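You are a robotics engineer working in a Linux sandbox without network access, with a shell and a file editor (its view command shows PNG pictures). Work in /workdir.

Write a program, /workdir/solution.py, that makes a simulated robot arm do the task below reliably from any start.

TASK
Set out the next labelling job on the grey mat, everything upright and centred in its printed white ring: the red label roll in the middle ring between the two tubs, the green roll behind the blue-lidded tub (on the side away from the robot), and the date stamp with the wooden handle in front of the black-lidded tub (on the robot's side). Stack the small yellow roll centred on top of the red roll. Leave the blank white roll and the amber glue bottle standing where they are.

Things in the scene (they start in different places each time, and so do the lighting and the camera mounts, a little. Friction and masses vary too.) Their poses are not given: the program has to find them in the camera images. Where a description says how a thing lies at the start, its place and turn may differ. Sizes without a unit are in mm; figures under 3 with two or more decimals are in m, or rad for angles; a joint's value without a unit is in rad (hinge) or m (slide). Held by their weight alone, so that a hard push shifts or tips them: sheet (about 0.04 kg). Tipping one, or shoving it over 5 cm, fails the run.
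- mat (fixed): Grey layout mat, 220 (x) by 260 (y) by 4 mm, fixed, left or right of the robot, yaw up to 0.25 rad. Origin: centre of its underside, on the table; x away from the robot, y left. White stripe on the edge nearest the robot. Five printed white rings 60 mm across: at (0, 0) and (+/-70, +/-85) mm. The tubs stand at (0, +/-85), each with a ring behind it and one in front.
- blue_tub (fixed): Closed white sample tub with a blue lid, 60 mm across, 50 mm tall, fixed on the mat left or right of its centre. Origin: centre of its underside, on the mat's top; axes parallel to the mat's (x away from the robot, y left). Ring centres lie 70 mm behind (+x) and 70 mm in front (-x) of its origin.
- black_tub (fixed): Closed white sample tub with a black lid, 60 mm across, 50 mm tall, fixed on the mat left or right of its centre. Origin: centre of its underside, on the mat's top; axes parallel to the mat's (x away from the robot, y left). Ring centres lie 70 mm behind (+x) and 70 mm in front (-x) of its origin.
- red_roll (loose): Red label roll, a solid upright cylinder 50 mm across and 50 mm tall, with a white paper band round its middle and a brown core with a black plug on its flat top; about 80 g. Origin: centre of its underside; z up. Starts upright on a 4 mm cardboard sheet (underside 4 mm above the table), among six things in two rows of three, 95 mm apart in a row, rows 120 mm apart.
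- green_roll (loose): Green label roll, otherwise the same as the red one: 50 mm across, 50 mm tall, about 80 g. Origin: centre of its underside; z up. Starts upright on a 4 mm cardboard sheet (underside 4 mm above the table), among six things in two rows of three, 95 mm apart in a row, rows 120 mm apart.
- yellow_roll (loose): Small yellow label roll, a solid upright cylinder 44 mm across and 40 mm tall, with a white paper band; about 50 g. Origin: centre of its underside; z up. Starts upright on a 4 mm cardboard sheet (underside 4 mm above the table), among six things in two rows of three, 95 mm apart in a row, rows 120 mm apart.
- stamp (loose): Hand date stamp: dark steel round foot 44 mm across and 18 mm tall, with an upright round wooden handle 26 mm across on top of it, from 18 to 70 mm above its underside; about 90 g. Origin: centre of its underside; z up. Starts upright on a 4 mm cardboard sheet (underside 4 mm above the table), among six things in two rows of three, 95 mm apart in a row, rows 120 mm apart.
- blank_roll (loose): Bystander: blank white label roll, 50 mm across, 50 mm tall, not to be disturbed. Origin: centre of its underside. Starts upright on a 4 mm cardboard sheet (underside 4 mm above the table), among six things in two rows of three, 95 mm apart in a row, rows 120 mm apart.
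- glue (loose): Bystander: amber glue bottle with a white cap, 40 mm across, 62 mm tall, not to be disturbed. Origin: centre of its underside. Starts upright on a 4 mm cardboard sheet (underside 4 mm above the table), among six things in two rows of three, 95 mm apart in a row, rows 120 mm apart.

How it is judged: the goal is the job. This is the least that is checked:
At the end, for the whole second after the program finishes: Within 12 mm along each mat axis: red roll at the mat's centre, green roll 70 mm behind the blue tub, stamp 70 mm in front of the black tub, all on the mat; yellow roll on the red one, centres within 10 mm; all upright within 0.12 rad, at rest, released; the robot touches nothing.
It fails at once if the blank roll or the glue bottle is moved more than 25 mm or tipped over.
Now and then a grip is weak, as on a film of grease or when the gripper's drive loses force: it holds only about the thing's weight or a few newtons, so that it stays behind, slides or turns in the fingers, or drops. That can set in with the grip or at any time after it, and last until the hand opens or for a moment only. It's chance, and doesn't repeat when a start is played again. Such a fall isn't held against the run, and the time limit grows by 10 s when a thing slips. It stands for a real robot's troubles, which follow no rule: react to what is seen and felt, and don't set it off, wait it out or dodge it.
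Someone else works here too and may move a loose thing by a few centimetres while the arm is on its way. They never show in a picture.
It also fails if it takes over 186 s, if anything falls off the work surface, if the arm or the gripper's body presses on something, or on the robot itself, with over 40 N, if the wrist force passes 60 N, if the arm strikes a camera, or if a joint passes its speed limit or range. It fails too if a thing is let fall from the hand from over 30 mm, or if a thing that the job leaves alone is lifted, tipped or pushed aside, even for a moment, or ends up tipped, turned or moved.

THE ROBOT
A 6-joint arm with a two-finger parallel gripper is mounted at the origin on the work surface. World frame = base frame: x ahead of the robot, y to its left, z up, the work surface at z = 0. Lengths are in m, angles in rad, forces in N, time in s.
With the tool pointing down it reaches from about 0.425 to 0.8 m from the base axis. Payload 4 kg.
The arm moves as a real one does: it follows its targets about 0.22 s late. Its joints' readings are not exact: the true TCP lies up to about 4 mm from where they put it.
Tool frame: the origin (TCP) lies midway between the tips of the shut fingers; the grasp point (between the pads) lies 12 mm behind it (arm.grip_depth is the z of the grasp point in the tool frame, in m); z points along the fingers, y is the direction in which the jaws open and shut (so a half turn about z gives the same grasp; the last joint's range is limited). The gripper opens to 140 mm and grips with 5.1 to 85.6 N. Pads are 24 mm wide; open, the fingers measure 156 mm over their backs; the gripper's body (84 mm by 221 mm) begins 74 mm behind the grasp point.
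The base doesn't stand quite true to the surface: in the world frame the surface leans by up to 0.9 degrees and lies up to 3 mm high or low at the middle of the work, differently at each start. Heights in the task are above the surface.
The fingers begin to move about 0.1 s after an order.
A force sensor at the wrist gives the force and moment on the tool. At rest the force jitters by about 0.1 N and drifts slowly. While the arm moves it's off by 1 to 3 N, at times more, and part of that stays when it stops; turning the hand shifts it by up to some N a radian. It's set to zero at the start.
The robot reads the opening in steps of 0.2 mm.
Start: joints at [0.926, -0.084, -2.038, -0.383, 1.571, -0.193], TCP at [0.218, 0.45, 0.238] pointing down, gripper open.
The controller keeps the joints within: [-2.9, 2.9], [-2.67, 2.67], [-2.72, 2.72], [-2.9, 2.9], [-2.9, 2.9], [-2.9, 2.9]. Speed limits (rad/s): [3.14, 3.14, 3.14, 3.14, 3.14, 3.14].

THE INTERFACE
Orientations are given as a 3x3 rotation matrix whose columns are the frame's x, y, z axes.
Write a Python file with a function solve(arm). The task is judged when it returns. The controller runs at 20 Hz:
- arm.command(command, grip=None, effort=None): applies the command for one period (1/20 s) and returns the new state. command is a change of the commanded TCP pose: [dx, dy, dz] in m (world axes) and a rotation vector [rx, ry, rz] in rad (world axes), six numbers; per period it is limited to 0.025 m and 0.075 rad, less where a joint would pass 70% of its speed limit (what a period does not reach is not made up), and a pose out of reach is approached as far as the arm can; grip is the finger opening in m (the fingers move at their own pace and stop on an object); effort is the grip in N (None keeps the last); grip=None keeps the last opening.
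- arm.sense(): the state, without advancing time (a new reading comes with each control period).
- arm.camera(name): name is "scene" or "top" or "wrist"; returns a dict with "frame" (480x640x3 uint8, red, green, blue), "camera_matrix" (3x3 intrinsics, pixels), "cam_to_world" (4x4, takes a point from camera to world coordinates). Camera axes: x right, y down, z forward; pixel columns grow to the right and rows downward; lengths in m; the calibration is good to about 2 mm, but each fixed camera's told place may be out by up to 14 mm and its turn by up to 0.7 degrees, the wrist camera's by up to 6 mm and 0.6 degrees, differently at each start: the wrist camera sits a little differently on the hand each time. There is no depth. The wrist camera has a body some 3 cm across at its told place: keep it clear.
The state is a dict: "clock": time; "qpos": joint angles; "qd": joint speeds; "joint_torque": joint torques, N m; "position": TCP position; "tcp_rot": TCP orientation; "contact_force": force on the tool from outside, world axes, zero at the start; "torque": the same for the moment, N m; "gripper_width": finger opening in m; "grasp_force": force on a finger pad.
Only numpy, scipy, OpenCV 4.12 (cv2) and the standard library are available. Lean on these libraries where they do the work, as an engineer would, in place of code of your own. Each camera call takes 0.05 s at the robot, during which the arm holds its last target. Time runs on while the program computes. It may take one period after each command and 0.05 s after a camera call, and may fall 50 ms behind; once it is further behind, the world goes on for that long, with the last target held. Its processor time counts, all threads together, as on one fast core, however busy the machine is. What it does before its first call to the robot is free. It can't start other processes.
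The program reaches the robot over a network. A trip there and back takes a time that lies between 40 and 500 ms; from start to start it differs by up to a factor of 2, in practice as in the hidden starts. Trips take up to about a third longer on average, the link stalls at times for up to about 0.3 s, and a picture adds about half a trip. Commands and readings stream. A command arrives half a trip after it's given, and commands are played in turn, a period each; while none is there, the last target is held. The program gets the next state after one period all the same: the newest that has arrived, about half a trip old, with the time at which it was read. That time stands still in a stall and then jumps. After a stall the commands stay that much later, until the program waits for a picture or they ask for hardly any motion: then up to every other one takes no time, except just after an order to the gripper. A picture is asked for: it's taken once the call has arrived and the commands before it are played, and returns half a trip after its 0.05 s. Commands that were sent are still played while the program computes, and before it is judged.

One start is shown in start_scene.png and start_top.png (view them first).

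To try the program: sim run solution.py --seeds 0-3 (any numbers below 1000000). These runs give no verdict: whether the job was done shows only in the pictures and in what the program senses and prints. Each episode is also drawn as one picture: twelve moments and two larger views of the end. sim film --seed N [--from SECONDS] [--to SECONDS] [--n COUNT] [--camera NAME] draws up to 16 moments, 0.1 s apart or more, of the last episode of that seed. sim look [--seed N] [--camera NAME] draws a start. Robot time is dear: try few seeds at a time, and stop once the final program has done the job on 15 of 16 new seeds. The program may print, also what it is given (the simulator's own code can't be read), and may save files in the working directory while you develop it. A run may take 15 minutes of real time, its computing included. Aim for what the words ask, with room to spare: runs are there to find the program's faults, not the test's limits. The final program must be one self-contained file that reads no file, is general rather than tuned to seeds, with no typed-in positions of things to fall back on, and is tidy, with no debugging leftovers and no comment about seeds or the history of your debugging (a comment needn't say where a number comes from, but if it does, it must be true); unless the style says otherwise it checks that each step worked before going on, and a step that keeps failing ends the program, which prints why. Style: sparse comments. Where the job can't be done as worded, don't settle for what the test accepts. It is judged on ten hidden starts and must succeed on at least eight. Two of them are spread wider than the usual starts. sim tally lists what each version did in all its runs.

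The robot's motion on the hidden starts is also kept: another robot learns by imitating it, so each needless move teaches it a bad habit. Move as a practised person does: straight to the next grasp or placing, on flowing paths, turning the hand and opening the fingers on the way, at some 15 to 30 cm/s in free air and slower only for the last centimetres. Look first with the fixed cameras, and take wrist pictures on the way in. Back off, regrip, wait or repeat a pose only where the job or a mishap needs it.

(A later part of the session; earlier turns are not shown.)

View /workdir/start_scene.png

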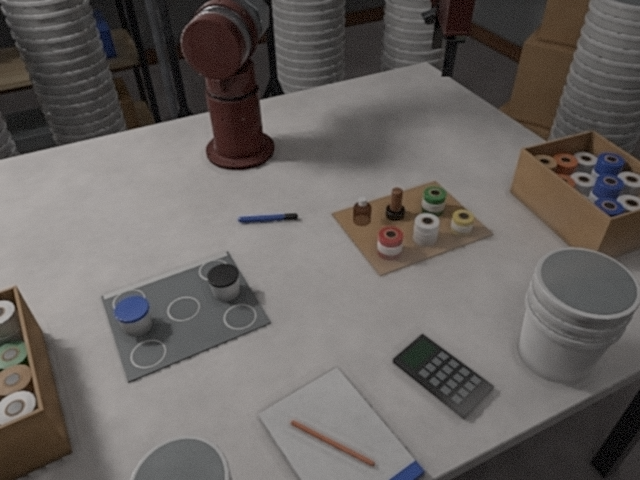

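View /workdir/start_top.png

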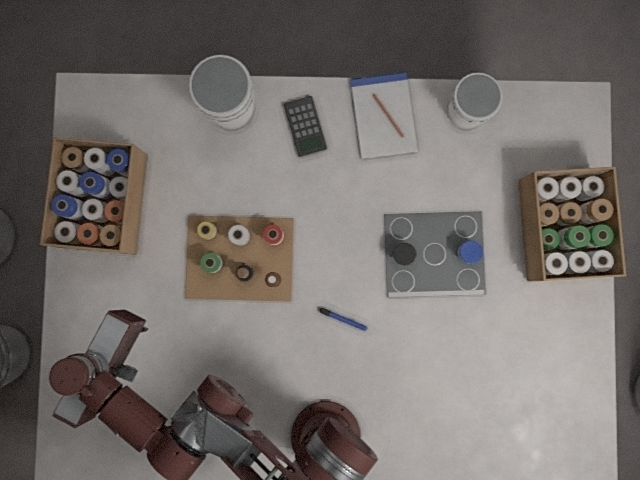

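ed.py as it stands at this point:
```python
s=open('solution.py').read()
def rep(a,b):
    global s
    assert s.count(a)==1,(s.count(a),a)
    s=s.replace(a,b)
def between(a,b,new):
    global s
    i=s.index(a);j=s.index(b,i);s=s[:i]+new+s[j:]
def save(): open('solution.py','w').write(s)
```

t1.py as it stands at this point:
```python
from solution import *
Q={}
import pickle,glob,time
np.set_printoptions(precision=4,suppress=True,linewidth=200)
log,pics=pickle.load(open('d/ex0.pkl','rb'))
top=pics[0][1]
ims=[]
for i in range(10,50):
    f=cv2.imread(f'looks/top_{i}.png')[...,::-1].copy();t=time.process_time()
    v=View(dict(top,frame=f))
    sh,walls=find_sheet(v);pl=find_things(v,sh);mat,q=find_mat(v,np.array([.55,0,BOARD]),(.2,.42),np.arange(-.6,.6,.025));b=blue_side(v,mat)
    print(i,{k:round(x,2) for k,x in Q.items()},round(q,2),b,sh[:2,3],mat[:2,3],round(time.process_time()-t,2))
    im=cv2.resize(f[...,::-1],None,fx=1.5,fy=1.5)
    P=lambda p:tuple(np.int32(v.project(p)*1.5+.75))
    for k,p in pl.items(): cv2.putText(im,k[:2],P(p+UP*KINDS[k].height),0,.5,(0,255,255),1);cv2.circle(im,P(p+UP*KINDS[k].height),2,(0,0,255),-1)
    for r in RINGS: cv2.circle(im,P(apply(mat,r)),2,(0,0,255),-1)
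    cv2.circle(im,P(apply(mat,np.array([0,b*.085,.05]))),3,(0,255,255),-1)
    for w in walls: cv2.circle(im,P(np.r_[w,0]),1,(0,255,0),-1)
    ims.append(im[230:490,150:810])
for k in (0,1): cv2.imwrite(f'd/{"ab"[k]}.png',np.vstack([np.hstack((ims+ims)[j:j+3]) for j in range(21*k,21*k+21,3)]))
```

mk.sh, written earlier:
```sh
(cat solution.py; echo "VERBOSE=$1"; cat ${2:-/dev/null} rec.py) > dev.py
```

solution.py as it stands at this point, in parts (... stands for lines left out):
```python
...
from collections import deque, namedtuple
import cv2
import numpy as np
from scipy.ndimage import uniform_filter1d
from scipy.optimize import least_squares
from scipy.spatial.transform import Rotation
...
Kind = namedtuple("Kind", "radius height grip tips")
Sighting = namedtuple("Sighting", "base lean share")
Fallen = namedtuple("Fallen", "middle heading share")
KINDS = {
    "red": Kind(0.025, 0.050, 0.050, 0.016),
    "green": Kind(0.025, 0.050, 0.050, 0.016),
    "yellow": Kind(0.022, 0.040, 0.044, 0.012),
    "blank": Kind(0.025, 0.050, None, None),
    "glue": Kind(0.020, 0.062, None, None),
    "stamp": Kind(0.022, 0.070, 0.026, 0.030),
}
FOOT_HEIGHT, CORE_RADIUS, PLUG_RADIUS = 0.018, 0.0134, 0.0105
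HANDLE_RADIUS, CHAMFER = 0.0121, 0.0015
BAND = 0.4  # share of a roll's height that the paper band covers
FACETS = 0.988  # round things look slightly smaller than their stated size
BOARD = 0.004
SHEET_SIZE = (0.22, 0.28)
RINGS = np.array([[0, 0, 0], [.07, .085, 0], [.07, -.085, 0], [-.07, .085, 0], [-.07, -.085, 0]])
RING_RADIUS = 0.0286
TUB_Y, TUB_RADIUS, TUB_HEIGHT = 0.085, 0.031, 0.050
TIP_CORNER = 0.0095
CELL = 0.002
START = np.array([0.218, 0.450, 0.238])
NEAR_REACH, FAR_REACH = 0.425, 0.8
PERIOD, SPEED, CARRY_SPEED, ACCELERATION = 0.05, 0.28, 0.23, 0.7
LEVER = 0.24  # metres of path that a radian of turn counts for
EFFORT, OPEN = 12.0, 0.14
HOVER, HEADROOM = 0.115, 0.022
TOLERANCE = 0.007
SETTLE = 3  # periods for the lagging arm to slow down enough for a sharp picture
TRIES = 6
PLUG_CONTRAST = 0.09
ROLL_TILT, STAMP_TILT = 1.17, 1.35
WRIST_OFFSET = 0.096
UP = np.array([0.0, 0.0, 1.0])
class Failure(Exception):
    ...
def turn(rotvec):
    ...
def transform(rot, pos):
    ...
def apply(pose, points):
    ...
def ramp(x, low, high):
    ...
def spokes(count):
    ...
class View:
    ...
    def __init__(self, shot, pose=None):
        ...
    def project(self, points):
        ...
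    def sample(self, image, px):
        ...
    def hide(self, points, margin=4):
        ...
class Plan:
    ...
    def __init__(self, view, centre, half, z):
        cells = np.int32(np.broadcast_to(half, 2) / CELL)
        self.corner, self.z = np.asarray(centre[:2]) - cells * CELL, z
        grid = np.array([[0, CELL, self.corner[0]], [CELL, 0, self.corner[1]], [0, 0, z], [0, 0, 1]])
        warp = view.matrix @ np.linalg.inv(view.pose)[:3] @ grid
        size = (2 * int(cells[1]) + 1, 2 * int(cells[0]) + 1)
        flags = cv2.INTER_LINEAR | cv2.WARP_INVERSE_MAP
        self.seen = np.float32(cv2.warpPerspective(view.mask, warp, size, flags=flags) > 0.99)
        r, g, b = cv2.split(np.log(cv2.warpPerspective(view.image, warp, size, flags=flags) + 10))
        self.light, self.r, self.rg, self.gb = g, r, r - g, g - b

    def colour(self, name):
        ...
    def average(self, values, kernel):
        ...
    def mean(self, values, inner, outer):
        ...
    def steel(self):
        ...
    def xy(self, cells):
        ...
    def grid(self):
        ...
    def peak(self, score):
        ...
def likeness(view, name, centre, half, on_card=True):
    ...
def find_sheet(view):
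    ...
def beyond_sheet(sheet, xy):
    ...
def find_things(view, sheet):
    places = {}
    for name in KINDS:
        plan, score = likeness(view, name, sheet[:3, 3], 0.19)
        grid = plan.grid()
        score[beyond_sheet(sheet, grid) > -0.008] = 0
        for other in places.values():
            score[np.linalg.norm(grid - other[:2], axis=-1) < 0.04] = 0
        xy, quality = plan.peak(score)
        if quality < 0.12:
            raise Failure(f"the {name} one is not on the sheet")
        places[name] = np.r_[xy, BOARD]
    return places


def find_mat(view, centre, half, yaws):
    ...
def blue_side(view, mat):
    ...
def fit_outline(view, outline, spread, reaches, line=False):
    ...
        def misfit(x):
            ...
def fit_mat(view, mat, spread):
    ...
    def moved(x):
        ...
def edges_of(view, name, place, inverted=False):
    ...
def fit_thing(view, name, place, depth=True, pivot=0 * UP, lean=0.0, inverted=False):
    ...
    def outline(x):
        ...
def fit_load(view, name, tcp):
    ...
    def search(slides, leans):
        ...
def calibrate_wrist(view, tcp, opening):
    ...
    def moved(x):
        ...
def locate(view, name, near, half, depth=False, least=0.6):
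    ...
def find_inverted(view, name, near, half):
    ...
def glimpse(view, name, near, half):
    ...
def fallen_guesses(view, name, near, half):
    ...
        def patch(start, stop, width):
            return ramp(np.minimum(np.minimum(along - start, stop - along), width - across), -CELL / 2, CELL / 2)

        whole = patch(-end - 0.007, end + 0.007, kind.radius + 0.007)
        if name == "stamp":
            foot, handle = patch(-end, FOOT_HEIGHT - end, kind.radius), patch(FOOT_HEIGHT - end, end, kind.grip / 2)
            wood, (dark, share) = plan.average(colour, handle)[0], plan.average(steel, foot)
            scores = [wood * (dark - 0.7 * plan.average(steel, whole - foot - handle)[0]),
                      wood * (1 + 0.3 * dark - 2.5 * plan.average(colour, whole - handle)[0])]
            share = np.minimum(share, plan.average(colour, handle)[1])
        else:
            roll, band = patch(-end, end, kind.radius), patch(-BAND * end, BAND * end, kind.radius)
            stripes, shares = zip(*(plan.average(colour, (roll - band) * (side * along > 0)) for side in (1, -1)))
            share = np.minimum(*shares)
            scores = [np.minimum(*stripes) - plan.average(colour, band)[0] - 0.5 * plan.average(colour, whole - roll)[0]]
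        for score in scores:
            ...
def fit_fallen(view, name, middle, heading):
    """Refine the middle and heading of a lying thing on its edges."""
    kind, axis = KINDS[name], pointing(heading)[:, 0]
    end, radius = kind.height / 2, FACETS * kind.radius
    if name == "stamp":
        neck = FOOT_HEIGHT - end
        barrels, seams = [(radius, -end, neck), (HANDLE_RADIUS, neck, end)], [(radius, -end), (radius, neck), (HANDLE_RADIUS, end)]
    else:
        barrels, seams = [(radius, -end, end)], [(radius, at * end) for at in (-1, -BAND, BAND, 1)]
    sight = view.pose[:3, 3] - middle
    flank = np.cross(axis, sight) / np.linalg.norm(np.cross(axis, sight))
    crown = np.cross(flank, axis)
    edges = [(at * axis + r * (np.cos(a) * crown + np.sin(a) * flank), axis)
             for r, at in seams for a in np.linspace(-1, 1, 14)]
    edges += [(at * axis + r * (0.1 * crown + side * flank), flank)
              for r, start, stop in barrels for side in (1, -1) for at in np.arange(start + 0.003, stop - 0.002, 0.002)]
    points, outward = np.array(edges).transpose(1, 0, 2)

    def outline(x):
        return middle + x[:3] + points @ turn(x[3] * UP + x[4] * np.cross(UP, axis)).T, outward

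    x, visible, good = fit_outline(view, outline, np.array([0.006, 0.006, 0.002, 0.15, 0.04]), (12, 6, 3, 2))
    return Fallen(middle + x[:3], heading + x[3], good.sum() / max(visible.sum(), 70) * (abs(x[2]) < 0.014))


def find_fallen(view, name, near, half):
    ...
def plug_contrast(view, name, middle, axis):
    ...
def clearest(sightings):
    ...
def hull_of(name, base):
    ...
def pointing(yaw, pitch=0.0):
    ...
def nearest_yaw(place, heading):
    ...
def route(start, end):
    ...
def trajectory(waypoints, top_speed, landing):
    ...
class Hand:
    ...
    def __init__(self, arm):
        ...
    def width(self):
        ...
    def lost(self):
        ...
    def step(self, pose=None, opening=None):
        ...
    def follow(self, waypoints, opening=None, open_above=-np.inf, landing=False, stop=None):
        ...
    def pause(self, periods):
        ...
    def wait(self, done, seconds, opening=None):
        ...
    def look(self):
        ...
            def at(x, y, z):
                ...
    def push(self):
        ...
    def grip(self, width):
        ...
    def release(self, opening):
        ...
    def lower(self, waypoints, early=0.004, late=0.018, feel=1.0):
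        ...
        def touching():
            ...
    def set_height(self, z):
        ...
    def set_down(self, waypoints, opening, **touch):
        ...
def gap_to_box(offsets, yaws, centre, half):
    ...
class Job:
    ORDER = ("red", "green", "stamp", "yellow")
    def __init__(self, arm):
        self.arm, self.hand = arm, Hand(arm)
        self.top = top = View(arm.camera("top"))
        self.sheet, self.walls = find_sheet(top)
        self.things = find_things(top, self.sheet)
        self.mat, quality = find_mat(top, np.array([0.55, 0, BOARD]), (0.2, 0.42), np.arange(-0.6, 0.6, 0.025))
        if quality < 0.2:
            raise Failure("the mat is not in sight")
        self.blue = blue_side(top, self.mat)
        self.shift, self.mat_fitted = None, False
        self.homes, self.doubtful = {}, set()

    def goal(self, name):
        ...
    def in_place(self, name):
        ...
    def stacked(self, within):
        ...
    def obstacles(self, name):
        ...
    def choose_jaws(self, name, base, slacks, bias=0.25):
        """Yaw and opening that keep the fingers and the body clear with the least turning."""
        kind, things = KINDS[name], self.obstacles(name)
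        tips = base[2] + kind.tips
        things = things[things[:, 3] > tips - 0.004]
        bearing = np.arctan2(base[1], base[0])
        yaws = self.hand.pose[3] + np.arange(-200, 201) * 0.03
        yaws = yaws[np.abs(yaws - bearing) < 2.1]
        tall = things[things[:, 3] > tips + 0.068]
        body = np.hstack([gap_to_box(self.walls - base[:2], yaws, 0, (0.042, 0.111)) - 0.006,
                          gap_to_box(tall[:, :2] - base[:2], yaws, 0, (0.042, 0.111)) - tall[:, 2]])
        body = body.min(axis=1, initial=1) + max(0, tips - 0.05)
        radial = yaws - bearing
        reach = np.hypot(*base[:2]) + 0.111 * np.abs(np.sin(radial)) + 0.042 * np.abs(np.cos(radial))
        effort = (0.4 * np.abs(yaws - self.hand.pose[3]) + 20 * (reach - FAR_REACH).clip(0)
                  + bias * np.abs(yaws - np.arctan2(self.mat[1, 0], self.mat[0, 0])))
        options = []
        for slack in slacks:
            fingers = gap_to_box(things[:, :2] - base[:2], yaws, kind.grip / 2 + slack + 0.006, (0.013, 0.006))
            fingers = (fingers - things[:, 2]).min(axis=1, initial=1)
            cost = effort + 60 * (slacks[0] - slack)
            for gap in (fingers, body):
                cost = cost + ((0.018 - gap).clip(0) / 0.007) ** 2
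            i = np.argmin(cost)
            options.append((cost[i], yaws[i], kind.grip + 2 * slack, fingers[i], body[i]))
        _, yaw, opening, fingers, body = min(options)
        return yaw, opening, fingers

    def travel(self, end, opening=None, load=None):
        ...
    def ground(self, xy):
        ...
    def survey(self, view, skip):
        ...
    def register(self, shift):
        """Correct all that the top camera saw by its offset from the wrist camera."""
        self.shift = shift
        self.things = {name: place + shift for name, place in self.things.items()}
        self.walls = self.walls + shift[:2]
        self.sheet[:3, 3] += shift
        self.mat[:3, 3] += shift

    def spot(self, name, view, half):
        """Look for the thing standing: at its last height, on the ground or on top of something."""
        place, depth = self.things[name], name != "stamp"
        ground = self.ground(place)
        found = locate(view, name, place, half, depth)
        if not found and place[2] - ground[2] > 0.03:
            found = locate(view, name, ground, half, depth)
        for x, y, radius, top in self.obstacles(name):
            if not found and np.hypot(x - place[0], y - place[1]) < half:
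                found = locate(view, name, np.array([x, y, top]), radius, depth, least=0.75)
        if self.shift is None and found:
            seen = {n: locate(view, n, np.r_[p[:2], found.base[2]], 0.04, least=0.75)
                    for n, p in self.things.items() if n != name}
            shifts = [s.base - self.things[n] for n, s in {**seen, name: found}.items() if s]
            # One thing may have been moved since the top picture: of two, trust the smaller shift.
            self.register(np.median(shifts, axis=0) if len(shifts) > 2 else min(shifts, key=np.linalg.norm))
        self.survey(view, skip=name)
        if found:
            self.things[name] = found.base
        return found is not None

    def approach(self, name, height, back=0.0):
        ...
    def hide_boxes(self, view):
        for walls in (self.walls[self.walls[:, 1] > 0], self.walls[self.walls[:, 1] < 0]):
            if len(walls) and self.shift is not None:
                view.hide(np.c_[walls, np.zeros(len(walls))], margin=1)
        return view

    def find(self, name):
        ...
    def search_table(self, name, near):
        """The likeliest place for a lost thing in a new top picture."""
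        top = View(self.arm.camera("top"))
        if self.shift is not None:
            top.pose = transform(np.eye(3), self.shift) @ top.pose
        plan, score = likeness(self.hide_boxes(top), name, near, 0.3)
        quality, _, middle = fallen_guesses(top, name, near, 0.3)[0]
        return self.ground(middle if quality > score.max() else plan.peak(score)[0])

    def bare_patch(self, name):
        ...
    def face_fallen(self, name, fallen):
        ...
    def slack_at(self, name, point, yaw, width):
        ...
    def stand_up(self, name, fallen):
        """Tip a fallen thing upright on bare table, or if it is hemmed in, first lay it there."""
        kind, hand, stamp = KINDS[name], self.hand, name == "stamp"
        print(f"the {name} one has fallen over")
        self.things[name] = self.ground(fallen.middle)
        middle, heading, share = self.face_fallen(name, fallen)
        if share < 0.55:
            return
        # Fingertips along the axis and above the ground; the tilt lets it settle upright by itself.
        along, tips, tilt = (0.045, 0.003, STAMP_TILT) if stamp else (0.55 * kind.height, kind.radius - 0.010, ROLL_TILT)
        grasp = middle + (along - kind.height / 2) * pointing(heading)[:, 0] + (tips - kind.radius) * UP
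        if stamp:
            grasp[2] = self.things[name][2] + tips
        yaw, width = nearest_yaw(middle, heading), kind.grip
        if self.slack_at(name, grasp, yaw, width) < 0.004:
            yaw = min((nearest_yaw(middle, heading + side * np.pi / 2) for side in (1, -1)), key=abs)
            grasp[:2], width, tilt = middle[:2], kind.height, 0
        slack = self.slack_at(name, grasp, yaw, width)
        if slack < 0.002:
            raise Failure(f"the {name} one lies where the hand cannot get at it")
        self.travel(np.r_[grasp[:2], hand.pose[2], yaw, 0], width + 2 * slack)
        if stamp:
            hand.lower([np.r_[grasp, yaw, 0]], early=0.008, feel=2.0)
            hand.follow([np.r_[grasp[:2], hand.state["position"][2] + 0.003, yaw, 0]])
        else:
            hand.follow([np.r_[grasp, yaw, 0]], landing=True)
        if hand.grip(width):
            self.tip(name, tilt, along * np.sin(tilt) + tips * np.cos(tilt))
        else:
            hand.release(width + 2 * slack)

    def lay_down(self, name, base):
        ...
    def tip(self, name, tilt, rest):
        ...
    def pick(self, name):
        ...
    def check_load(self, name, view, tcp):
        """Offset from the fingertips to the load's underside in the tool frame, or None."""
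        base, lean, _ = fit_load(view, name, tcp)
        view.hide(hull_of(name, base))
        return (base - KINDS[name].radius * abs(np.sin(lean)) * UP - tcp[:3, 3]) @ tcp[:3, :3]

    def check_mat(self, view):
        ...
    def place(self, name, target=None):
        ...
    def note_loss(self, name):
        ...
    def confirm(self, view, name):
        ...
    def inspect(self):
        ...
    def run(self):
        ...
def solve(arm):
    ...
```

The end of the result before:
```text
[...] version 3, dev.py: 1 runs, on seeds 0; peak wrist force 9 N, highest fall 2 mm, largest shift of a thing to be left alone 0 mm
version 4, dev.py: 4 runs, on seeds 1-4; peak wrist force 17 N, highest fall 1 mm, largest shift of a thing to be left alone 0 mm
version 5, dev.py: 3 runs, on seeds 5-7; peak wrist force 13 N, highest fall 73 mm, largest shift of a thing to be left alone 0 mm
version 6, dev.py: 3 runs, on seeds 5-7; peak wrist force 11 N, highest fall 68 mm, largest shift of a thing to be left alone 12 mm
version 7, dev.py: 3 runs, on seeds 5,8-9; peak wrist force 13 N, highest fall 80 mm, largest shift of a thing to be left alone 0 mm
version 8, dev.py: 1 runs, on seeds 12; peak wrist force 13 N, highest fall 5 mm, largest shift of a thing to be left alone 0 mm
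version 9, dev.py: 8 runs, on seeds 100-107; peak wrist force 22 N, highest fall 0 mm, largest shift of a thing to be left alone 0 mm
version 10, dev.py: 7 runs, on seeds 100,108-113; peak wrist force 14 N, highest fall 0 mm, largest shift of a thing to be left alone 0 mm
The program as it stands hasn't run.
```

```bash
cd /workdir && cat > e.py <<'EOF'
from ed import *
import ed
rep('self.corner, self.z = np.asarray(centre[:2]) - cells * CELL, z','self.corner = np.asarray(centre[:2]) - cells * CELL')
rep('in the tool frame, or None."""','in the tool frame."""')
rep('''            scores = [np.minimum(*stripes) - plan.average(colour, band)[0] - 0.5 * plan.average(colour, whole - roll)[0]]
''','''            middle, around = (plan.average(colour, part)[0] for part in (band, whole - roll))
            scores = [np.minimum(*stripes) - middle - 0.5 * around]
''')
rep('''        barrels, seams = [(radius, -end, neck), (HANDLE_RADIUS, neck, end)], [(radius, -end), (radius, neck), (HANDLE_RADIUS, end)]
''','''        barrels = [(radius, -end, neck), (HANDLE_RADIUS, neck, end)]
        seams = [(radius, -end), (radius, neck), (HANDLE_RADIUS, end)]
''')
rep('''        along, tips, tilt = (0.045, 0.003, STAMP_TILT) if stamp else (0.55 * kind.height, kind.radius - 0.010, ROLL_TILT)
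''','''        if stamp:
            along, tips, tilt = 0.045, 0.003, STAMP_TILT
        else:
            along, tips, tilt = 0.55 * kind.height, kind.radius - 0.010, ROLL_TILT
''')
rep('self.shift, self.mat_fitted = None, False','self.shift, self.registered, self.mat_fitted = np.zeros(3), False, False')
rep('        self.shift = shift\n','        self.shift, self.registered = shift, True\n')
rep('if self.shift is None and found:','if found and not self.registered:')
rep('if len(walls) and self.shift is not None:','if len(walls) and self.registered:')
rep('''        if self.shift is not None:
            top.pose = transform(np.eye(3), self.shift) @ top.pose
''','''        top.pose = transform(np.eye(3), self.shift) @ top.pose
''')
rep('''fingers[i], body[i]))
        _, yaw, opening, fingers, body = min(options)
        return yaw, opening, fingers
''','''fingers[i]))
        return min(options)[1:]
''')
rep('"""Yaw and opening that keep the fingers and the body clear with the least turning."""','"""Yaw, opening and finger clearance that keep the hand clear with the least turning."""')
save()
EOF
python3 e.py; awk 'length>120{print FILENAME": "FNR}' solution.py; python3 -m pyflakes solution.py; grep -n "\.z\b" solution.py; cat rec.py mk.sh; python3 t1.py | tail -15
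```

```text


import pickle, time
_solve=solve
def solve(arm):
    np.set_printoptions(precision=4,suppress=True,linewidth=200)
    R=dict(log=[],pics=[],ev=[])
    class A:
        grip_depth=arm.grip_depth
        def sense(s): return arm.sense()
        def command(s,c,grip=None,effort=None):
            st=arm.command(c,grip=grip,effort=effort);R['log'].append((np.array(c),grip,st));return st
        def camera(s,n):
            c=arm.camera(n);R['pics'].append((n,c,arm.sense(),len(R['log'])));return c
    def wrap(o,n,f=lambda a,r:r):
        g=o[n] if isinstance(o,dict) else getattr(o,n)
        def h(*a,**k):
            r=g(*a,**k);m=f(a,r)
            if m is not None: print('%.1f'%arm.sense()['clock'],n,m)
            return r
        if isinstance(o,dict): o[n]=h
        else: setattr(o,n,h)
    G=globals()
    if VERBOSE:
        wrap(G,'fit_thing',lambda a,r:(a[1],r[0],round(float(r[1]),3),round(float(r[2]),2)))
        wrap(G,'fit_mat',lambda a,r:(r[0][:3,3],r[1]))
        wrap(Job,'choose_jaws',lambda a,r:(a[1],np.array(r)))
    wrap(G,'find_fallen');wrap(G,'plug_contrast');wrap(Job,'bare_patch')
    wrap(Job,'register',lambda a,r:a[1])
    wrap(Job,'check_load',lambda a,r:(a[1],r))
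    wrap(Hand,'lower',lambda a,r:(bool(r),'dz %.1f'%(1000*(a[0].state['position'][2]-a[1][-1][2])),a[0].state['contact_force']))
    wrap(Job,'inspect',lambda a,r:(a[0].doubtful,{n:((a[0].things[n]-a[0].goal(n))*1000).round(1) for n in Job.ORDER}))
    _sp=Job.spot
    def sp(s,n,*a,**k):
        b={m:p.copy() for m,p in s.things.items()};r=_sp(s,n,*a,**k)
        print('%.1f'%arm.sense()['clock'],'spot',n,r,{m:((s.things[m]-b[m])*1000).round() for m in b if np.linalg.norm(s.things[m]-b[m])>.006});return r
    Job.spot=sp
    try: _solve(A())
    finally:
        f='d/r_%d.pkl'%(time.time()*1000%1e9);print(f);pickle.dump(R,open(f,'wb'))
(cat solution.py; echo "VERBOSE=$1"; cat ${2:-/dev/null} rec.py) > dev.py
35 {} 0.83 1 [0.523 0.103] [ 0.522 -0.272] 0.25
36 {} 0.83 1 [ 0.511 -0.189] [0.518 0.244] 0.25
37 {} 1.1 1 [0.455 0.211] [ 0.46  -0.336] 0.26
38 {} 1.0 1 [ 0.479 -0.301] [0.502 0.232] 0.28
39 {} 0.68 -1 [0.583 0.151] [ 0.57 -0.17] 0.27
40 {} 0.83 -1 [0.507 0.283] [ 0.506 -0.252] 0.25
41 {} 0.99 -1 [ 0.491 -0.205] [0.504 0.21 ] 0.27
42 {} 0.9 -1 [ 0.559 -0.129] [0.602 0.216] 0.27
43 {} 0.81 1 [ 0.443 -0.333] [0.468 0.064] 0.27
44 {} 0.7 -1 [ 0.563 -0.209] [0.55  0.156] 0.26
45 {} 0.98 1 [ 0.487 -0.229] [0.494 0.26 ] 0.25
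46 {} 0.93 -1 [ 0.575 -0.165] [0.578 0.222] 0.26
47 {} 0.66 1 [ 0.579 -0.277] [0.578 0.262] 0.25
48 {} 0.89 1 [ 0.543 -0.129] [0.554 0.264] 0.25
49 {} 0.88 1 [ 0.511 -0.249] [0.506 0.144] 0.25
```

```bash
cd /workdir && python3 t1.py | head -26; cat t1.py; sh mk.sh 0; sim run dev.py --seeds 114-117
```

```text
10 {} 0.78 -1 [ 0.551 -0.293] [0.578 0.096] 0.27
11 {} 0.91 -1 [ 0.527 -0.249] [0.53  0.268] 0.26
12 {} 1.01 1 [0.535 0.311] [ 0.51  -0.134] 0.25
13 {} 0.7 1 [0.515 0.143] [ 0.498 -0.312] 0.26
14 {} 0.9 1 [0.499 0.095] [ 0.46  -0.252] 0.25
15 {} 0.79 -1 [ 0.543 -0.145] [0.54  0.198] 0.25
16 {} 0.74 1 [0.471 0.215] [ 0.456 -0.334] 0.28
17 {} 0.91 1 [ 0.531 -0.177] [0.544 0.236] 0.26
18 {} 0.79 -1 [0.511 0.147] [ 0.5   -0.174] 0.24
19 {} 0.75 -1 [0.571 0.147] [ 0.566 -0.228] 0.24
20 {} 0.77 1 [0.483 0.191] [ 0.46  -0.196] 0.25
21 {} 0.78 1 [ 0.483 -0.173] [0.484 0.272] 0.25
22 {} 1.14 -1 [0.551 0.195] [ 0.558 -0.216] 0.25
23 {} 0.63 -1 [ 0.471 -0.225] [0.49  0.196] 0.24
24 {} 0.84 1 [0.559 0.107] [ 0.538 -0.274] 0.25
25 {} 0.57 1 [ 0.571 -0.117] [0.566 0.182] 0.25
26 {} 0.79 -1 [ 0.579 -0.217] [0.566 0.176] 0.26
27 {} 0.67 1 [0.583 0.087] [ 0.584 -0.248] 0.25
28 {} 0.67 1 [ 0.531 -0.149] [0.592 0.204] 0.27
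29 {} 0.77 -1 [ 0.603 -0.309] [0.596 0.244] 0.26
30 {} 0.68 1 [ 0.515 -0.269] [0.49  0.208] 0.26
31 {} 0.92 -1 [0.503 0.131] [ 0.506 -0.172] 0.26
32 {} 1.07 1 [0.527 0.303] [ 0.564 -0.08 ] 0.25
33 {} 1.04 1 [0.539 0.095] [ 0.512 -0.332] 0.26
34 {} 0.86 1 [ 0.531 -0.097] [0.526 0.3  ] 0.25
35 {} 0.83 1 [0.523 0.103] [ 0.522 -0.272] 0.25
from solution import *
Q={}
import pickle,glob,time
np.set_printoptions(precision=4,suppress=True,linewidth=200)
log,pics=pickle.load(open('d/ex0.pkl','rb'))
top=pics[0][1]
ims=[]
for i in range(10,50):
    f=cv2.imread(f'looks/top_{i}.png')[...,::-1].copy();t=time.process_time()
    v=View(dict(top,frame=f))
    sh,walls=find_sheet(v);pl=find_things(v,sh);mat,q=find_mat(v,np.array([.55,0,BOARD]),(.2,.42),np.arange(-.6,.6,.025));b=blue_side(v,mat)
    print(i,{k:round(x,2) for k,x in Q.items()},round(q,2),b,sh[:2,3],mat[:2,3],round(time.process_time()-t,2))
    im=cv2.resize(f[...,::-1],None,fx=1.5,fy=1.5)
    P=lambda p:tuple(np.int32(v.project(p)*1.5+.75))
    for k,p in pl.items(): cv2.putText(im,k[:2],P(p+UP*KINDS[k].height),0,.5,(0,255,255),1);cv2.circle(im,P(p+UP*KINDS[k].height),2,(0,0,255),-1)
    for r in RINGS: cv2.circle(im,P(apply(mat,r)),2,(0,0,255),-1)
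    cv2.circle(im,P(apply(mat,np.array([0,b*.085,.05]))),3,(0,255,255),-1)
    for w in walls: cv2.circle(im,P(np.r_[w,0]),1,(0,255,0),-1)
    ims.append(im[230:490,150:810])
for k in (0,1): cv2.imwrite(f'd/{"ab"[k]}.png',np.vstack([np.hstack((ims+ims)[j:j+3]) for j in range(21*k,21*k+21,3)]))
seed 114: ran (47.26 s, 1.01 s of it while the program computed)
  peaks (forces smoothed over 0.04 s; joint_speed as a share of its limit): {'wrist_N': 12.67, 'joint_speed': 0.23}
  printed:
    4.1 register [ 0.0094  0.0183 -0.0039]
    4.2 spot red True {'red': array([11., 19., -4.]), 'green': array([ 9., 18., -4.]), 'yellow': array([ 9., 18., -4.]), 'blank': array([ 9., 18., -4.]), 'glue': array([ 9., 18., -4.]), 'stamp': array([ 9., 18., -4.])}
    9.3 check_load ('red', array([-0.0003,  0.0002,  0.0199]))
    11.3 lower (True, 'dz 0.4', array([-1.5137,  1.7181,  5.559 ]))
    14.3 spot green True {}
    19.6 check_load ('green', array([0.0006, 0.    , 0.0139]))
    21.5 lower (True, 'dz 1.4', array([-1.1622,  0.157 ,  1.168 ]))
    25.0 spot stamp True {}
    29.7 check_load ('stamp', array([-0.0007,  0.0002,  0.0315]))
    32.4 lower (True, 'dz -1.9', array([-1.2801,  0.2444,  3.3227]))
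    35.9 spot yellow True {}
    41.3 check_load ('yellow', array([-0.0001, -0.    ,  0.0113]))
    43.6 lower (True, 'dz 0.3', array([-1.4932,  0.5579,  6.5721]))
    45.7 inspect (set(), {'red': array([ 1.1, -0.5,  0. ]), 'green': array([ 1.1, -0.5, -0. ]), 'stamp': array([ 2.3, -0.9,  0. ]), 'yellow': array([ 2.9, -1.5,  0. ])})
    the job is set out
    d/r_219626479.pkl
seed 115: ran (47.58 s, 1.03 s of it while the program computed)
  peaks (forces smoothed over 0.04 s; joint_speed as a share of its limit): {'wrist_N': 16.9, 'joint_speed': 0.3}
  printed:
    4.0 register [ 0.0003  0.004  -0.0051]
    4.1 spot red True {'red': array([ 0.,  4., -5.]), 'green': array([ 0.,  4., -5.]), 'yellow': array([ 1.,  3., -5.]), 'blank': array([ 0.,  6., -5.]), 'glue': array([ 0.,  4., -5.]), 'stamp': array([ 3.,  6., -5.])}
    9.5 check_load ('red', array([-0.0009,  0.0001,  0.0166]))
    11.6 lower (True, 'dz 0.3', array([-2.165 ,  0.7809,  7.1493]))
    14.7 spot green True {}
    19.5 check_load ('green', array([-0.0003,  0.0004,  0.0153]))
    22.0 lower (True, 'dz 0.1', array([-1.3977,  0.7666,  5.2877]))
    25.8 spot stamp True {'glue': array([2., 6., 0.])}
    30.9 check_load ('stamp', array([-0.0011, -0.0001,  0.03  ]))
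    33.0 lower (True, 'dz 0.4', array([-2.2421,  0.8156,  9.8504]))
    36.3 spot yellow True {}
    41.3 check_load ('yellow', array([-0.0006,  0.0001,  0.0116]))
    43.7 lower (True, 'dz 0.4', array([-1.4456,  1.0226,  5.7428]))
    46.1 inspect (set(), {'red': array([ 2. , -0.4,  0. ]), 'green': array([2.4, 0.2, 0. ]), 'stamp': array([ 2.8, -0.1, -0. ]), 'yellow': array([ 4. , -0.4,  0. ])})
    the job is set out
    d/r_219625381.pkl
seed 116: ran (57.02 s, 1.02 s of it while the program computed)
  peaks (forces smoothed over 0.04 s; joint_speed as a share of its limit): {'wrist_N': 10.51, 'joint_speed': 0.25}
  printed:
    5.5 register [ 0.0099 -0.0147 -0.0015]
    5.5 spot red True {'red': array([ 10., -15.,  -2.]), 'green': array([ 10., -15.,  -2.]), 'yellow': array([ 10., -15.,  -2.]), 'blank': array([ 12., -15.,  -2.]), 'glue': array([ 10., -15.,  -2.]), 'stamp': array([ 10., -15.,  -2.])}
    11.4 check_load ('red', array([-0.0008,  0.0001,  0.016 ]))
    13.8 lower (True, 'dz -0.3', array([-1.583 , -0.6554,  5.2718]))
    18.3 spot green True {}
    24.3 check_load ('green', array([ 0.0001, -0.    ,  0.0149]))
    27.0 lower (True, 'dz -1.4', array([-0.3347, -0.6953,  1.0242]))
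    31.7 spot stamp True {'glue': array([ 6., -2.,  0.])}
    38.6 check_load ('stamp', array([-0.    ,  0.    ,  0.0291]))
    40.5 lower (True, 'dz 1.2', array([-0.2855, -0.7614,  0.8779]))
    44.8 spot yellow True {}
    50.4 check_load ('yellow', array([0.0001, 0.0001, 0.0112]))
    53.0 lower (True, 'dz 0.0', array([-1.3776, -0.9173,  4.2926]))
    55.5 inspect (set(), {'red': array([1.9, 1.7, 0. ]), 'green': array([2.8, 1.7, 0. ]), 'stamp': array([1.4, 1.4, 0. ]), 'yellow': array([3.8, 2.7, 0. ])})
    the job is set out
    d/r_219634166.pkl
seed 117: ran (52.38 s, 1.06 s of it while the program computed)
  peaks (forces smoothed over 0.04 s; joint_speed as a share of its limit): {'wrist_N': 18.3, 'joint_speed': 0.3}
  printed:
    5.3 register [ 0.0097 -0.0126 -0.0061]
    5.4 spot red True {'red': array([ 10., -12.,  -6.]), 'green': array([ 8., -9., -6.]), 'yellow': array([ 10., -13.,  -6.]), 'blank': array([ 10., -13.,  -6.]), 'glue': array([ 10., -15.,  -6.]), 'stamp': array([ 10., -13.,  -6.])}
    11.0 check_load ('red', array([0.0005, 0.0001, 0.0145]))
    12.7 lower (True, 'dz 1.0', array([-1.174 , -0.8305,  1.954 ]))
    16.0 spot green True {}
    the green one slipped from the fingers
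    20.1 spot green True {}
    25.3 check_load ('green', array([0.0008, 0.    , 0.0142]))
    27.4 lower (True, 'dz 0.2', array([-1.9322, -1.6616,  4.273 ]))
    31.1 spot stamp True {}
    36.2 check_load ('stamp', array([ 0.0009, -0.0003,  0.025 ]))
    37.7 lower (True, 'dz 3.5', array([-4.8672, -1.2618, 15.9036]))
    41.1 spot yellow True {}
    46.6 check_load ('yellow', array([ 0.0002, -0.0001,  0.0114]))
    48.8 lower (True, 'dz 0.1', array([-2.195 , -1.1944,  4.9947]))
    51.0 inspect (set(), {'red': array([ 1.4,  0.1, -0. ]), 'green': array([ 2. ,  0.1, -0. ]), 'stamp': array([ 2.3, -0.1, -0. ]), 'yellow': array([ 3.1,  0.6, -0. ])})
    the job is set out
    d/r_219635201.pkl
seed 114 drawn, picture: /workdir/pics/film_37_114.png
seed 115 drawn, picture: /workdir/pics/film_37_115.png
seed 116 drawn, picture: /workdir/pics/film_37_116.png
seed 117 drawn, picture: /workdir/pics/film_37_117.png
4 run
```

```bash
cd /workdir && sed -i 's/if quality < 0.2:/if quality < 0.12:/' solution.py && grep -n "quality < 0.12" solution.py && cat > mv.py <<'EOF'

_sd=Hand.set_down;_n=[0]
def sd(s,w,o,**k):
    _n[0]+=1
    if _n[0]==1: w=[p+np.array([.028,.008,0,0,0]) for p in w]
    if _n[0]==3: w=[p+np.array([-.02,.02,0,0,0]) for p in w]
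    return _sd(s,w,o,**k)
Hand.set_down=sd
_sv=Job.survey
def sv(s,v,skip):
    old=dict(s.things);_sv(s,v,skip)
    if 1<=_n[0]<=3 :
        for n in ('red','stamp'): s.things[n]=old[n]
Job.survey=sv
EOF
sh mk.sh 0 mv.py; sim run dev.py --seeds 118
```

```text
227:        if quality < 0.12:
710:        if quality < 0.12:
seed 118: ran (41.92 s, 0.73 s of it while the program computed)
  peaks (forces smoothed over 0.04 s; joint_speed as a share of its limit): {'wrist_N': 10.8, 'joint_speed': 0.24}
  printed:
    3.5 register [-0.0016 -0.0008 -0.0031]
    3.6 spot red True {}
    8.6 check_load ('red', array([ 0.0017, -0.    ,  0.0146]))
    10.8 lower (True, 'dz -0.6', array([ 0.0202, -0.3819,  1.5234]))
    14.7 spot green True {}
    20.4 check_load ('green', array([ 0.0011, -0.    ,  0.0184]))
    22.6 lower (True, 'dz 0.0', array([-1.6847,  0.5271,  5.4628]))
    26.6 spot stamp True {}
    31.3 check_load ('stamp', array([-0.0003, -0.0002,  0.0331]))
    40.3 lower (False, 'dz 3.7', array([-0.0748, -0.2299, -0.8289]))
    stopped: the load meets nothing to stand on
    d/r_219682867.pkl
seed 118 drawn, picture: /workdir/pics/film_38_118.png
1 run
```

View /workdir/pics/film_38_118.png

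```bash
cd /workdir && cat lg.py; python3 lg.py d/r_219682867.pkl 31 35.5 2;  python3 lg.py d/r_219682867.pkl 36 41 20
```

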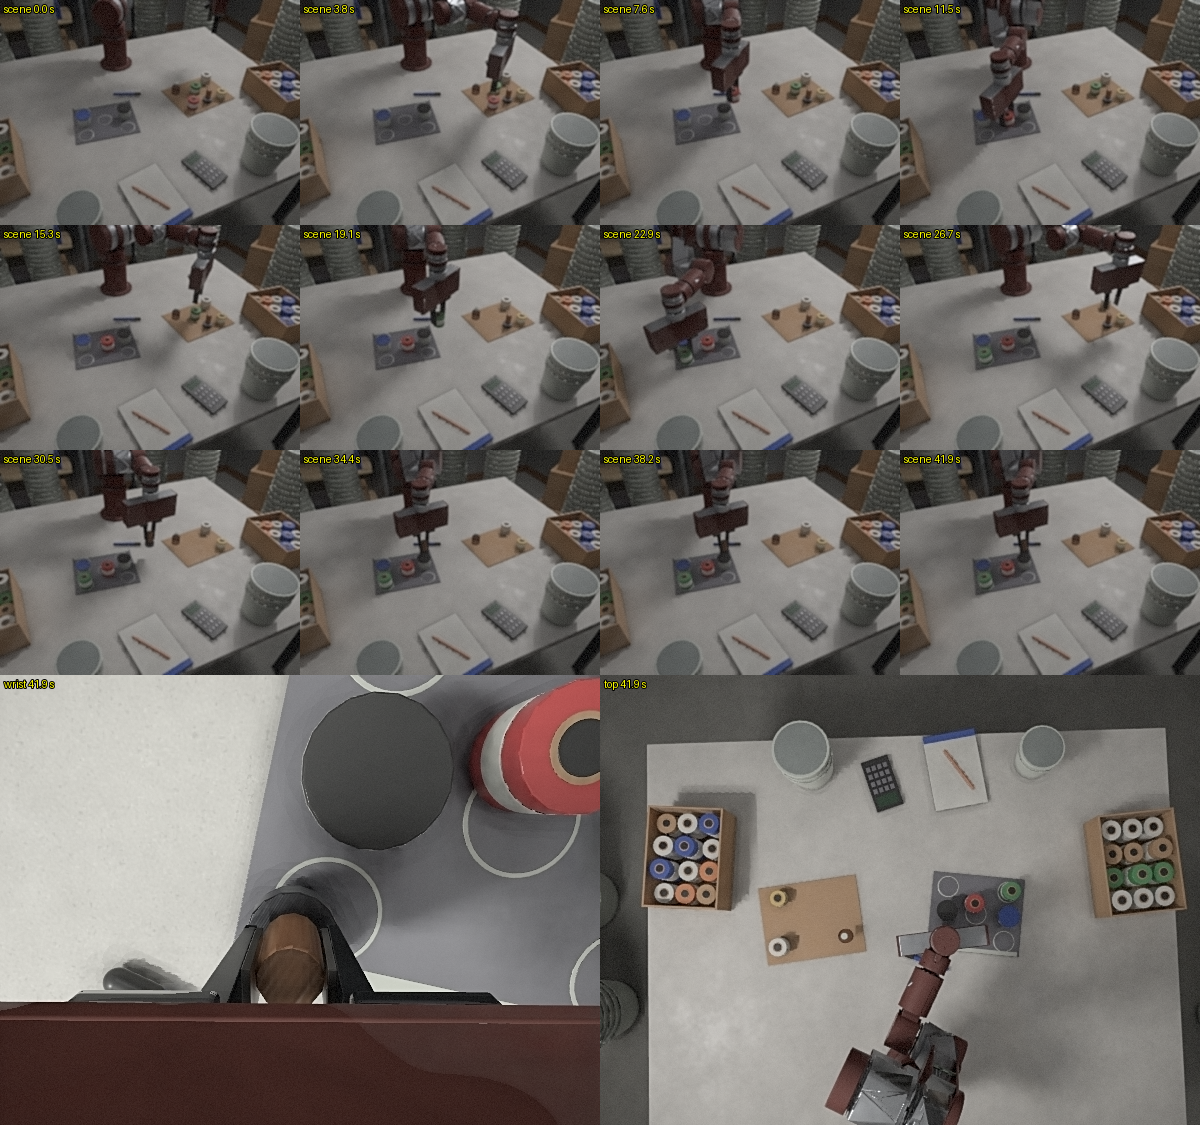

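```text
import numpy as np,pickle,sys
np.set_printoptions(precision=4,suppress=True,linewidth=200)
R=pickle.load(open(sys.argv[1],'rb'));a,b=map(float,sys.argv[2:4]);k=int(sys.argv[4]) if len(sys.argv)>4 else 1
for c,g,s in R['log'][::k]:
    if a<=s['clock']<=b: print('%.2f'%s['clock'],'v%.3f'%(np.linalg.norm(c[:3])*20),g,s['position'],'%.4f %.1f'%(s['gripper_width'],s['grasp_force']),s['contact_force'].round(1))
31.41 v0.045 None [ 0.3687 -0.0899  0.0876] 0.0257 12.0 [ 0.4  0.  -0.7]
31.52 v0.111 None [ 0.3683 -0.0903  0.0871] 0.0257 12.0 [ 0.6 -0.  -0.6]
31.61 v0.143 None [ 0.3681 -0.0904  0.0869] 0.0257 12.0 [ 0.2 -0.3 -0.7]
31.73 v0.111 None [ 0.368  -0.0906  0.0867] 0.0257 12.0 [ 0.3 -0.4 -0.8]
31.81 v0.083 None [ 0.3671 -0.0901  0.0861] 0.0257 12.0 [ 1.1 -0.  -0.3]
31.92 v0.063 None [ 0.364  -0.0872  0.0839] 0.0257 12.0 [ 0.8 -1.2 -1.5]
32.04 v0.047 None [ 0.3604 -0.0812  0.0784] 0.0257 12.0 [-0.9  0.2 -0.3]
32.14 v0.035 None [ 0.3596 -0.0774  0.071 ] 0.0257 12.0 [ 0.5  0.4 -1.1]
32.24 v0.020 None [ 0.3597 -0.0752  0.0627] 0.0257 12.0 [ 0.1 -0.4 -1.1]
32.33 v0.000 None [ 0.3599 -0.0742  0.0557] 0.0257 12.0 [ 0.2 -0.9 -0.5]
32.43 v0.000 None [ 0.3601 -0.0738  0.0493] 0.0257 12.0 [ 0.4 -0.6 -0.8]
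32.55 v0.000 None [ 0.3604 -0.0736  0.0435] 0.0257 12.0 [-0.5 -0.4 -1.6]
32.65 v0.000 None [ 0.3605 -0.0736  0.04  ] 0.0257 12.0 [ 0.3 -0.  -1.1]
32.68 v0.000 None [ 0.3605 -0.0736  0.0392] 0.0257 12.0 [-0.1 -0.  -1.3]
32.68 v0.000 None [ 0.3605 -0.0736  0.0392] 0.0257 12.0 [-0.1 -0.  -1.3]
32.92 v0.000 None [ 0.3609 -0.0737  0.0375] 0.0257 12.0 [ 0.1 -0.  -1. ]
33.05 v0.000 None [ 0.361  -0.0737  0.0373] 0.0257 12.0 [ 0.2 -0.1 -0.9]
33.15 v0.000 None [ 0.361  -0.0737  0.0372] 0.0257 12.0 [ 0.1 -0.  -0.8]
33.18 v0.000 None [ 0.361  -0.0737  0.0372] 0.0257 12.0 [ 0.1  0.2 -1. ]
33.33 v0.000 None [ 0.361  -0.0737  0.0371] 0.0257 12.0 [ 0.   0.1 -0.9]
33.45 v0.000 None [ 0.3609 -0.0736  0.037 ] 0.0257 12.0 [-0.1  0.1 -1. ]
33.55 v0.000 None [ 0.3609 -0.0736  0.037 ] 0.0257 12.0 [-0.1  0.  -0.9]
33.65 v0.000 None [ 0.3609 -0.0736  0.037 ] 0.0257 12.0 [-0.2  0.1 -1. ]
33.69 v0.000 None [ 0.3609 -0.0736  0.037 ] 0.0257 12.0 [-0.2  0.1 -0.9]
33.77 v0.000 None [ 0.3609 -0.0736  0.037 ] 0.0257 12.0 [-0.2  0.1 -0.8]
33.89 v0.000 None [ 0.3609 -0.0736  0.037 ] 0.0257 12.0 [-0.2  0.1 -0.9]
34.04 v0.000 None [ 0.3609 -0.0736  0.037 ] 0.0257 12.0 [-0.2  0.1 -0.9]
34.14 v0.000 None [ 0.3609 -0.0736  0.037 ] 0.0257 12.0 [-0.2  0.1 -0.9]
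34.25 v0.000 None [ 0.3609 -0.0736  0.037 ] 0.0257 12.0 [-0.2  0.2 -0.9]
34.32 v0.000 None [ 0.3609 -0.0736  0.037 ] 0.0257 12.0 [-0.2  0.1 -0.8]
34.42 v0.000 None [ 0.3609 -0.0736  0.037 ] 0.0257 12.0 [-0.2  0.1 -0.8]
34.54 v0.000 None [ 0.3609 -0.0736  0.037 ] 0.0257 12.0 [-0.1  0.1 -0.8]
34.64 v0.000 None [ 0.3609 -0.0736  0.037 ] 0.0257 12.0 [-0.1 -0.  -0.9]
34.75 v0.000 None [ 0.3609 -0.0736  0.037 ] 0.0257 12.0 [-0.1  0.1 -0.9]
34.83 v0.000 None [ 0.3609 -0.0736  0.037 ] 0.0257 12.0 [-0.  -0.1 -0.8]
34.92 v0.000 None [ 0.3609 -0.0736  0.037 ] 0.0257 12.0 [-0.1  0.1 -0.8]
35.01 v0.000 None [ 0.3609 -0.0736  0.037 ] 0.0257 12.0 [-0.2  0.1 -0.9]
35.12 v0.000 None [ 0.3609 -0.0736  0.037 ] 0.0257 12.0 [-0.1 -0.  -0.9]
35.24 v0.000 None [ 0.3609 -0.0736  0.037 ] 0.0257 12.0 [-0.2  0.1 -1. ]
35.33 v0.000 None [ 0.3609 -0.0736  0.037 ] 0.0257 12.0 [-0.1 -0.  -0.9]
35.34 v0.000 None [ 0.3609 -0.0736  0.037 ] 0.0257 12.0 [-0.1 -0.  -0.8]
36.63 v0.000 None [ 0.3609 -0.0736  0.037 ] 0.0257 12.0 [-0.  -0.1 -0.9]
37.65 v0.000 None [ 0.3609 -0.0736  0.037 ] 0.0257 12.0 [-0.1 -0.1 -0.9]
38.65 v0.000 None [ 0.3609 -0.0736  0.037 ] 0.0257 12.0 [-0.  -0.1 -0.9]
39.61 v0.000 None [ 0.3609 -0.0736  0.037 ] 0.0257 12.0 [-0.  -0.1 -0.8]
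```

```bash
cd /workdir && cat > q.py <<'EOF'
import numpy as np,pickle,sys,glob,os
np.set_printoptions(precision=4,suppress=True,linewidth=200)
R=pickle.load(open('d/r_219682867.pkl','rb'))
p=np.array([.218,.45,.238])
for i,(c,g,s) in enumerate(R['log']):
    p=p+c[:3]
    if i%8==0 and 27<s['clock']<35: print('%.2f'%s['clock'],p,(s['position']-p)*1000,s['qpos'],s['tcp_rot'][:,2])
print()
for f in sorted(glob.glob('d/r_*.pkl'),key=os.path.getmtime)[-22:]:
    R=pickle.load(open(f,'rb'));p=np.array([.218,.45,.238]);P=[];E=[];Q=[]
    for c,g,s in R['log']:
        p=p+c[:3];P.append(p);E.append(s['position']-p);Q.append(s['qpos'])
    P=np.array(P);E=np.array(E);Q=np.array(Q)
    still=[i for i in range(14,len(P)) if np.linalg.norm(P[i]-P[i-12])<.0008]
    print(f,'rmin %.3f'%np.hypot(P[:,0],P[:,1]).min(),'q',Q.min(0),Q.max(0),'ez',(E[still,2].min()*1000).round(1),(E[still,2].max()*1000).round(1))
EOF
python3 q.py
```

```text
27.34 [0.484  0.292  0.0431] [ 0.5145 -1.1511 52.5737] [ 0.3707  0.4041 -2.0168 -0.8479  1.5706  0.2718] [-0.0019 -0.0009 -1.    ]
27.75 [0.484  0.292  0.0309] [ 0.1848 -0.3311 20.9475] [ 0.3722  0.5274 -2.0325 -0.9868  1.5707  0.2733] [-0.0021 -0.0009 -1.    ]
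28.11 [0.484  0.292  0.0309] [ 0.3752 -0.1465  3.4499] [ 0.3724  0.581  -2.034  -1.044   1.5708  0.2734] [-0.0002 -0.0001 -1.    ]
28.53 [0.484  0.292  0.0447] [  0.8518   0.0585 -12.4988] [ 0.3725  0.5889 -2.0338 -1.0537  1.5706  0.2734] [ 0.0018  0.0005 -1.    ]
28.93 [0.4731 0.2561 0.085 ] [  9.2002  35.1402 -48.3786] [ 0.3725  0.5686 -2.0364 -1.0277  1.5711  0.2734] [-0.0062 -0.0021 -1.    ]
29.34 [0.4465 0.1686 0.0853] [ 33.1157 106.5885  -5.519 ] [ 0.3468  0.4204 -2.0774 -0.9307  1.5713  0.2459] [ 0.0033  0.0017 -1.    ]
29.74 [0.4198 0.0811 0.0856] [ 36.7108 116.9659   1.2291] [ 0.2157  0.2719 -2.2714 -0.9738  1.571   0.1159] [ 0.0012  0.0005 -1.    ]
30.15 [ 0.3932 -0.0065  0.0859] [ 36.8625 115.2744   1.9318] [ 0.0304  0.1328 -2.4585 -1.0232  1.571  -0.0694] [ 0.0027  0.0003 -1.    ]
30.55 [ 0.3698 -0.0832  0.0861] [ 33.9612 104.3549   2.1869] [-0.1866  0.0168 -2.5899 -1.0398  1.571  -0.2864] [ 0.0039 -0.0005 -1.    ]
31.41 [ 0.3655 -0.0886  0.0849] [ 3.2618 -1.34    2.635 ] [-0.4941 -0.0641 -2.6696 -1.0372  1.571  -0.5938] [ 0.0023 -0.001  -1.    ]
31.81 [ 0.3472 -0.0705  0.0521] [ 19.9056 -19.5577  33.9281] [-0.4966 -0.0624 -2.6729 -1.0389  1.571  -0.596 ] [-0.0006  0.0006 -1.    ]
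32.24 [ 0.3471 -0.0704  0.034 ] [12.6116 -4.7718 28.7665] [-0.4686  0.0535 -2.7189 -1.1943  1.5696 -0.5678] [-0.0071  0.0022 -1.    ]
32.65 [ 0.3471 -0.0704  0.0333] [13.3594 -3.1727  6.7312] [-0.463   0.2195 -2.721  -1.3588  1.5688 -0.5618] [-0.0107  0.0031 -0.9999]
33.05 [ 0.3471 -0.0704  0.0333] [13.9254 -3.2505  3.9962] [-0.4623  0.2444 -2.721  -1.386   1.5686 -0.5614] [-0.0087  0.0018 -1.    ]
33.45 [ 0.3471 -0.0704  0.0333] [13.8296 -3.2087  3.733 ] [-0.4623  0.2457 -2.721  -1.387   1.5685 -0.5614] [-0.009  0.002 -1.   ]
33.77 [ 0.3471 -0.0704  0.0333] [13.8026 -3.1987  3.6894] [-0.4623  0.2459 -2.721  -1.387   1.5685 -0.5614] [-0.0091  0.002  -1.    ]
34.25 [ 0.3471 -0.0704  0.0333] [13.7901 -3.1927  3.6789] [-0.4623  0.2459 -2.721  -1.3871  1.5685 -0.5614] [-0.0092  0.002  -1.    ]
34.64 [ 0.3471 -0.0704  0.0333] [13.7885 -3.1891  3.68  ] [-0.4623  0.2459 -2.7211 -1.3871  1.5685 -0.5614] [-0.0092  0.002  -1.    ]

d/r_219001191.pkl rmin 0.424 q [-1.4407 -0.3203 -2.4975 -1.3802  0.4427 -2.543 ] [ 1.1136  0.8599 -1.5336  0.2212  2.497   2.6555] ez -0.3 5.0
d/r_219151657.pkl rmin 0.417 q [-2.2406 -0.084  -2.5457 -1.3948  0.5312 -2.5431] [ 1.4883  0.7698 -1.7469 -0.049   2.5008  2.3493] ez -0.2 10.8
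d/r_219260345.pkl rmin 0.424 q [-0.5486 -0.3025 -2.3632 -1.1789  1.57   -1.6674] [ 0.9265  0.8317 -1.5463 -0.3786  1.5711 -0.0617] ez 0.9 4.3
d/r_219261342.pkl rmin 0.450 q [-0.8956 -0.0942 -2.4142 -1.2872  1.5703 -1.6576] [ 0.9264  0.7121 -1.8469 -0.3786  1.5719  1.8142] ez 0.9 1.6
d/r_219261745.pkl rmin 0.500 q [-0.6851 -0.0839 -2.2529 -1.11    1.5703 -1.7163] [ 0.9264  1.015  -1.1684 -0.3786  1.5717 -0.1729] ez 1.0 4.4
d/r_219276188.pkl rmin 0.424 q [-0.668  -0.3054 -2.428  -1.2376  1.5693 -1.2376] [ 0.9266  0.9359 -1.3809 -0.3649  1.5712  0.4857] ez 0.5 4.3
d/r_219294335.pkl rmin 0.455 q [-0.6415 -0.1612 -2.2984 -1.1965  1.5703 -1.3565] [ 0.9264  0.9945 -1.244  -0.3483  1.5713  0.2177] ez -0.3 2.3
d/r_219295595.pkl rmin 0.424 q [-0.6109 -0.2643 -2.4201 -1.264   1.5702 -1.3445] [ 0.9266  0.7066 -1.8541 -0.3785  1.5717 -0.0202] ez -0.4 5.6
d/r_219298643.pkl rmin 0.435 q [-0.4305 -0.2295 -2.3608 -1.2256  1.5694 -1.0287] [ 0.9266  1.0822 -1.0826 -0.3785  1.5732  1.5627] ez 0.9 3.2
d/r_219304093.pkl rmin 0.424 q [-0.6892 -0.3163 -2.3926 -1.2911  1.57   -0.8401] [ 0.9266  0.8111 -1.5839 -0.3785  1.5714  0.9027] ez 0.9 2.2
d/r_219449166.pkl rmin 0.424 q [-0.6187 -0.292  -2.4106 -1.173   1.5702 -1.3476] [ 0.9264  0.9392 -1.3284 -0.3786  1.5713 -0.1079] ez 0.9 2.5
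d/r_219449957.pkl rmin 0.461 q [-0.7814 -0.1634 -2.2407 -1.1739  1.5703 -1.3109] [ 0.9264  0.8673 -1.478  -0.3786  1.5714 -0.089 ] ez 1.0 2.6
d/r_219451523.pkl rmin 0.471 q [-0.9103 -0.1186 -2.2618 -1.128   1.5703 -1.4964] [ 0.9264  0.8011 -1.6451 -0.3786  1.5714  0.1149] ez 0.5 3.5
d/r_219454256.pkl rmin 0.424 q [-0.6666 -0.3061 -2.4278 -1.2396  1.5699 -1.2376] [ 0.9266  0.9357 -1.3818 -0.3656  1.5714  0.4528] ez 0.9 1.7
d/r_219476127.pkl rmin 0.424 q [-0.6778 -0.3056 -2.5182 -1.4041  1.5704 -1.5265] [ 0.9265  0.6742 -1.8996 -0.3202  1.5715 -0.1925] ez 0.9 2.3
d/r_219481334.pkl rmin 0.424 q [-0.6948 -0.3134 -2.4078 -1.1121  1.5703 -1.2773] [ 0.9265  0.8693 -1.5152 -0.3426  1.5712 -0.0494] ez 0.9 2.0
d/r_219482707.pkl rmin 0.424 q [-0.7298 -0.3121 -2.4607 -1.2939  1.5701 -1.4883] [ 0.9264  0.8655 -1.5436 -0.3786  1.5715  0.1033] ez -1.1 6.5
d/r_219625381.pkl rmin 0.402 q [-0.4768 -0.0793 -2.613  -1.3906  1.5704 -1.3105] [ 0.9266  0.8049 -1.5696 -0.3786  1.5714  0.3287] ez 0.5 4.4
d/r_219626479.pkl rmin 0.480 q [-0.6368 -0.1069 -2.3214 -1.277   1.5703 -1.4619] [ 0.9264  0.9456 -1.3265 -0.3786  1.5714  0.3639] ez 0.4 3.5
d/r_219634166.pkl rmin 0.424 q [-0.8211 -0.3034 -2.4665 -1.2317  1.5698 -2.1165] [ 0.9265  0.8085 -1.541  -0.3786  1.5719 -0.1112] ez -0.8 6.1
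d/r_219635201.pkl rmin 0.408 q [-0.864  -0.3139 -2.5933 -1.3792  1.5698 -1.2781] [ 0.9265  0.7174 -1.8087 -0.3786  1.5717 -0.0186] ez 0.4 2.0
d/r_219682867.pkl rmin 0.354 q [-0.6923 -0.0949 -2.7211 -1.3871  1.5685 -1.3804] [ 0.9265  0.6253 -2.0029 -0.3786  1.5716  0.2734] ez -0.3 5.9
```

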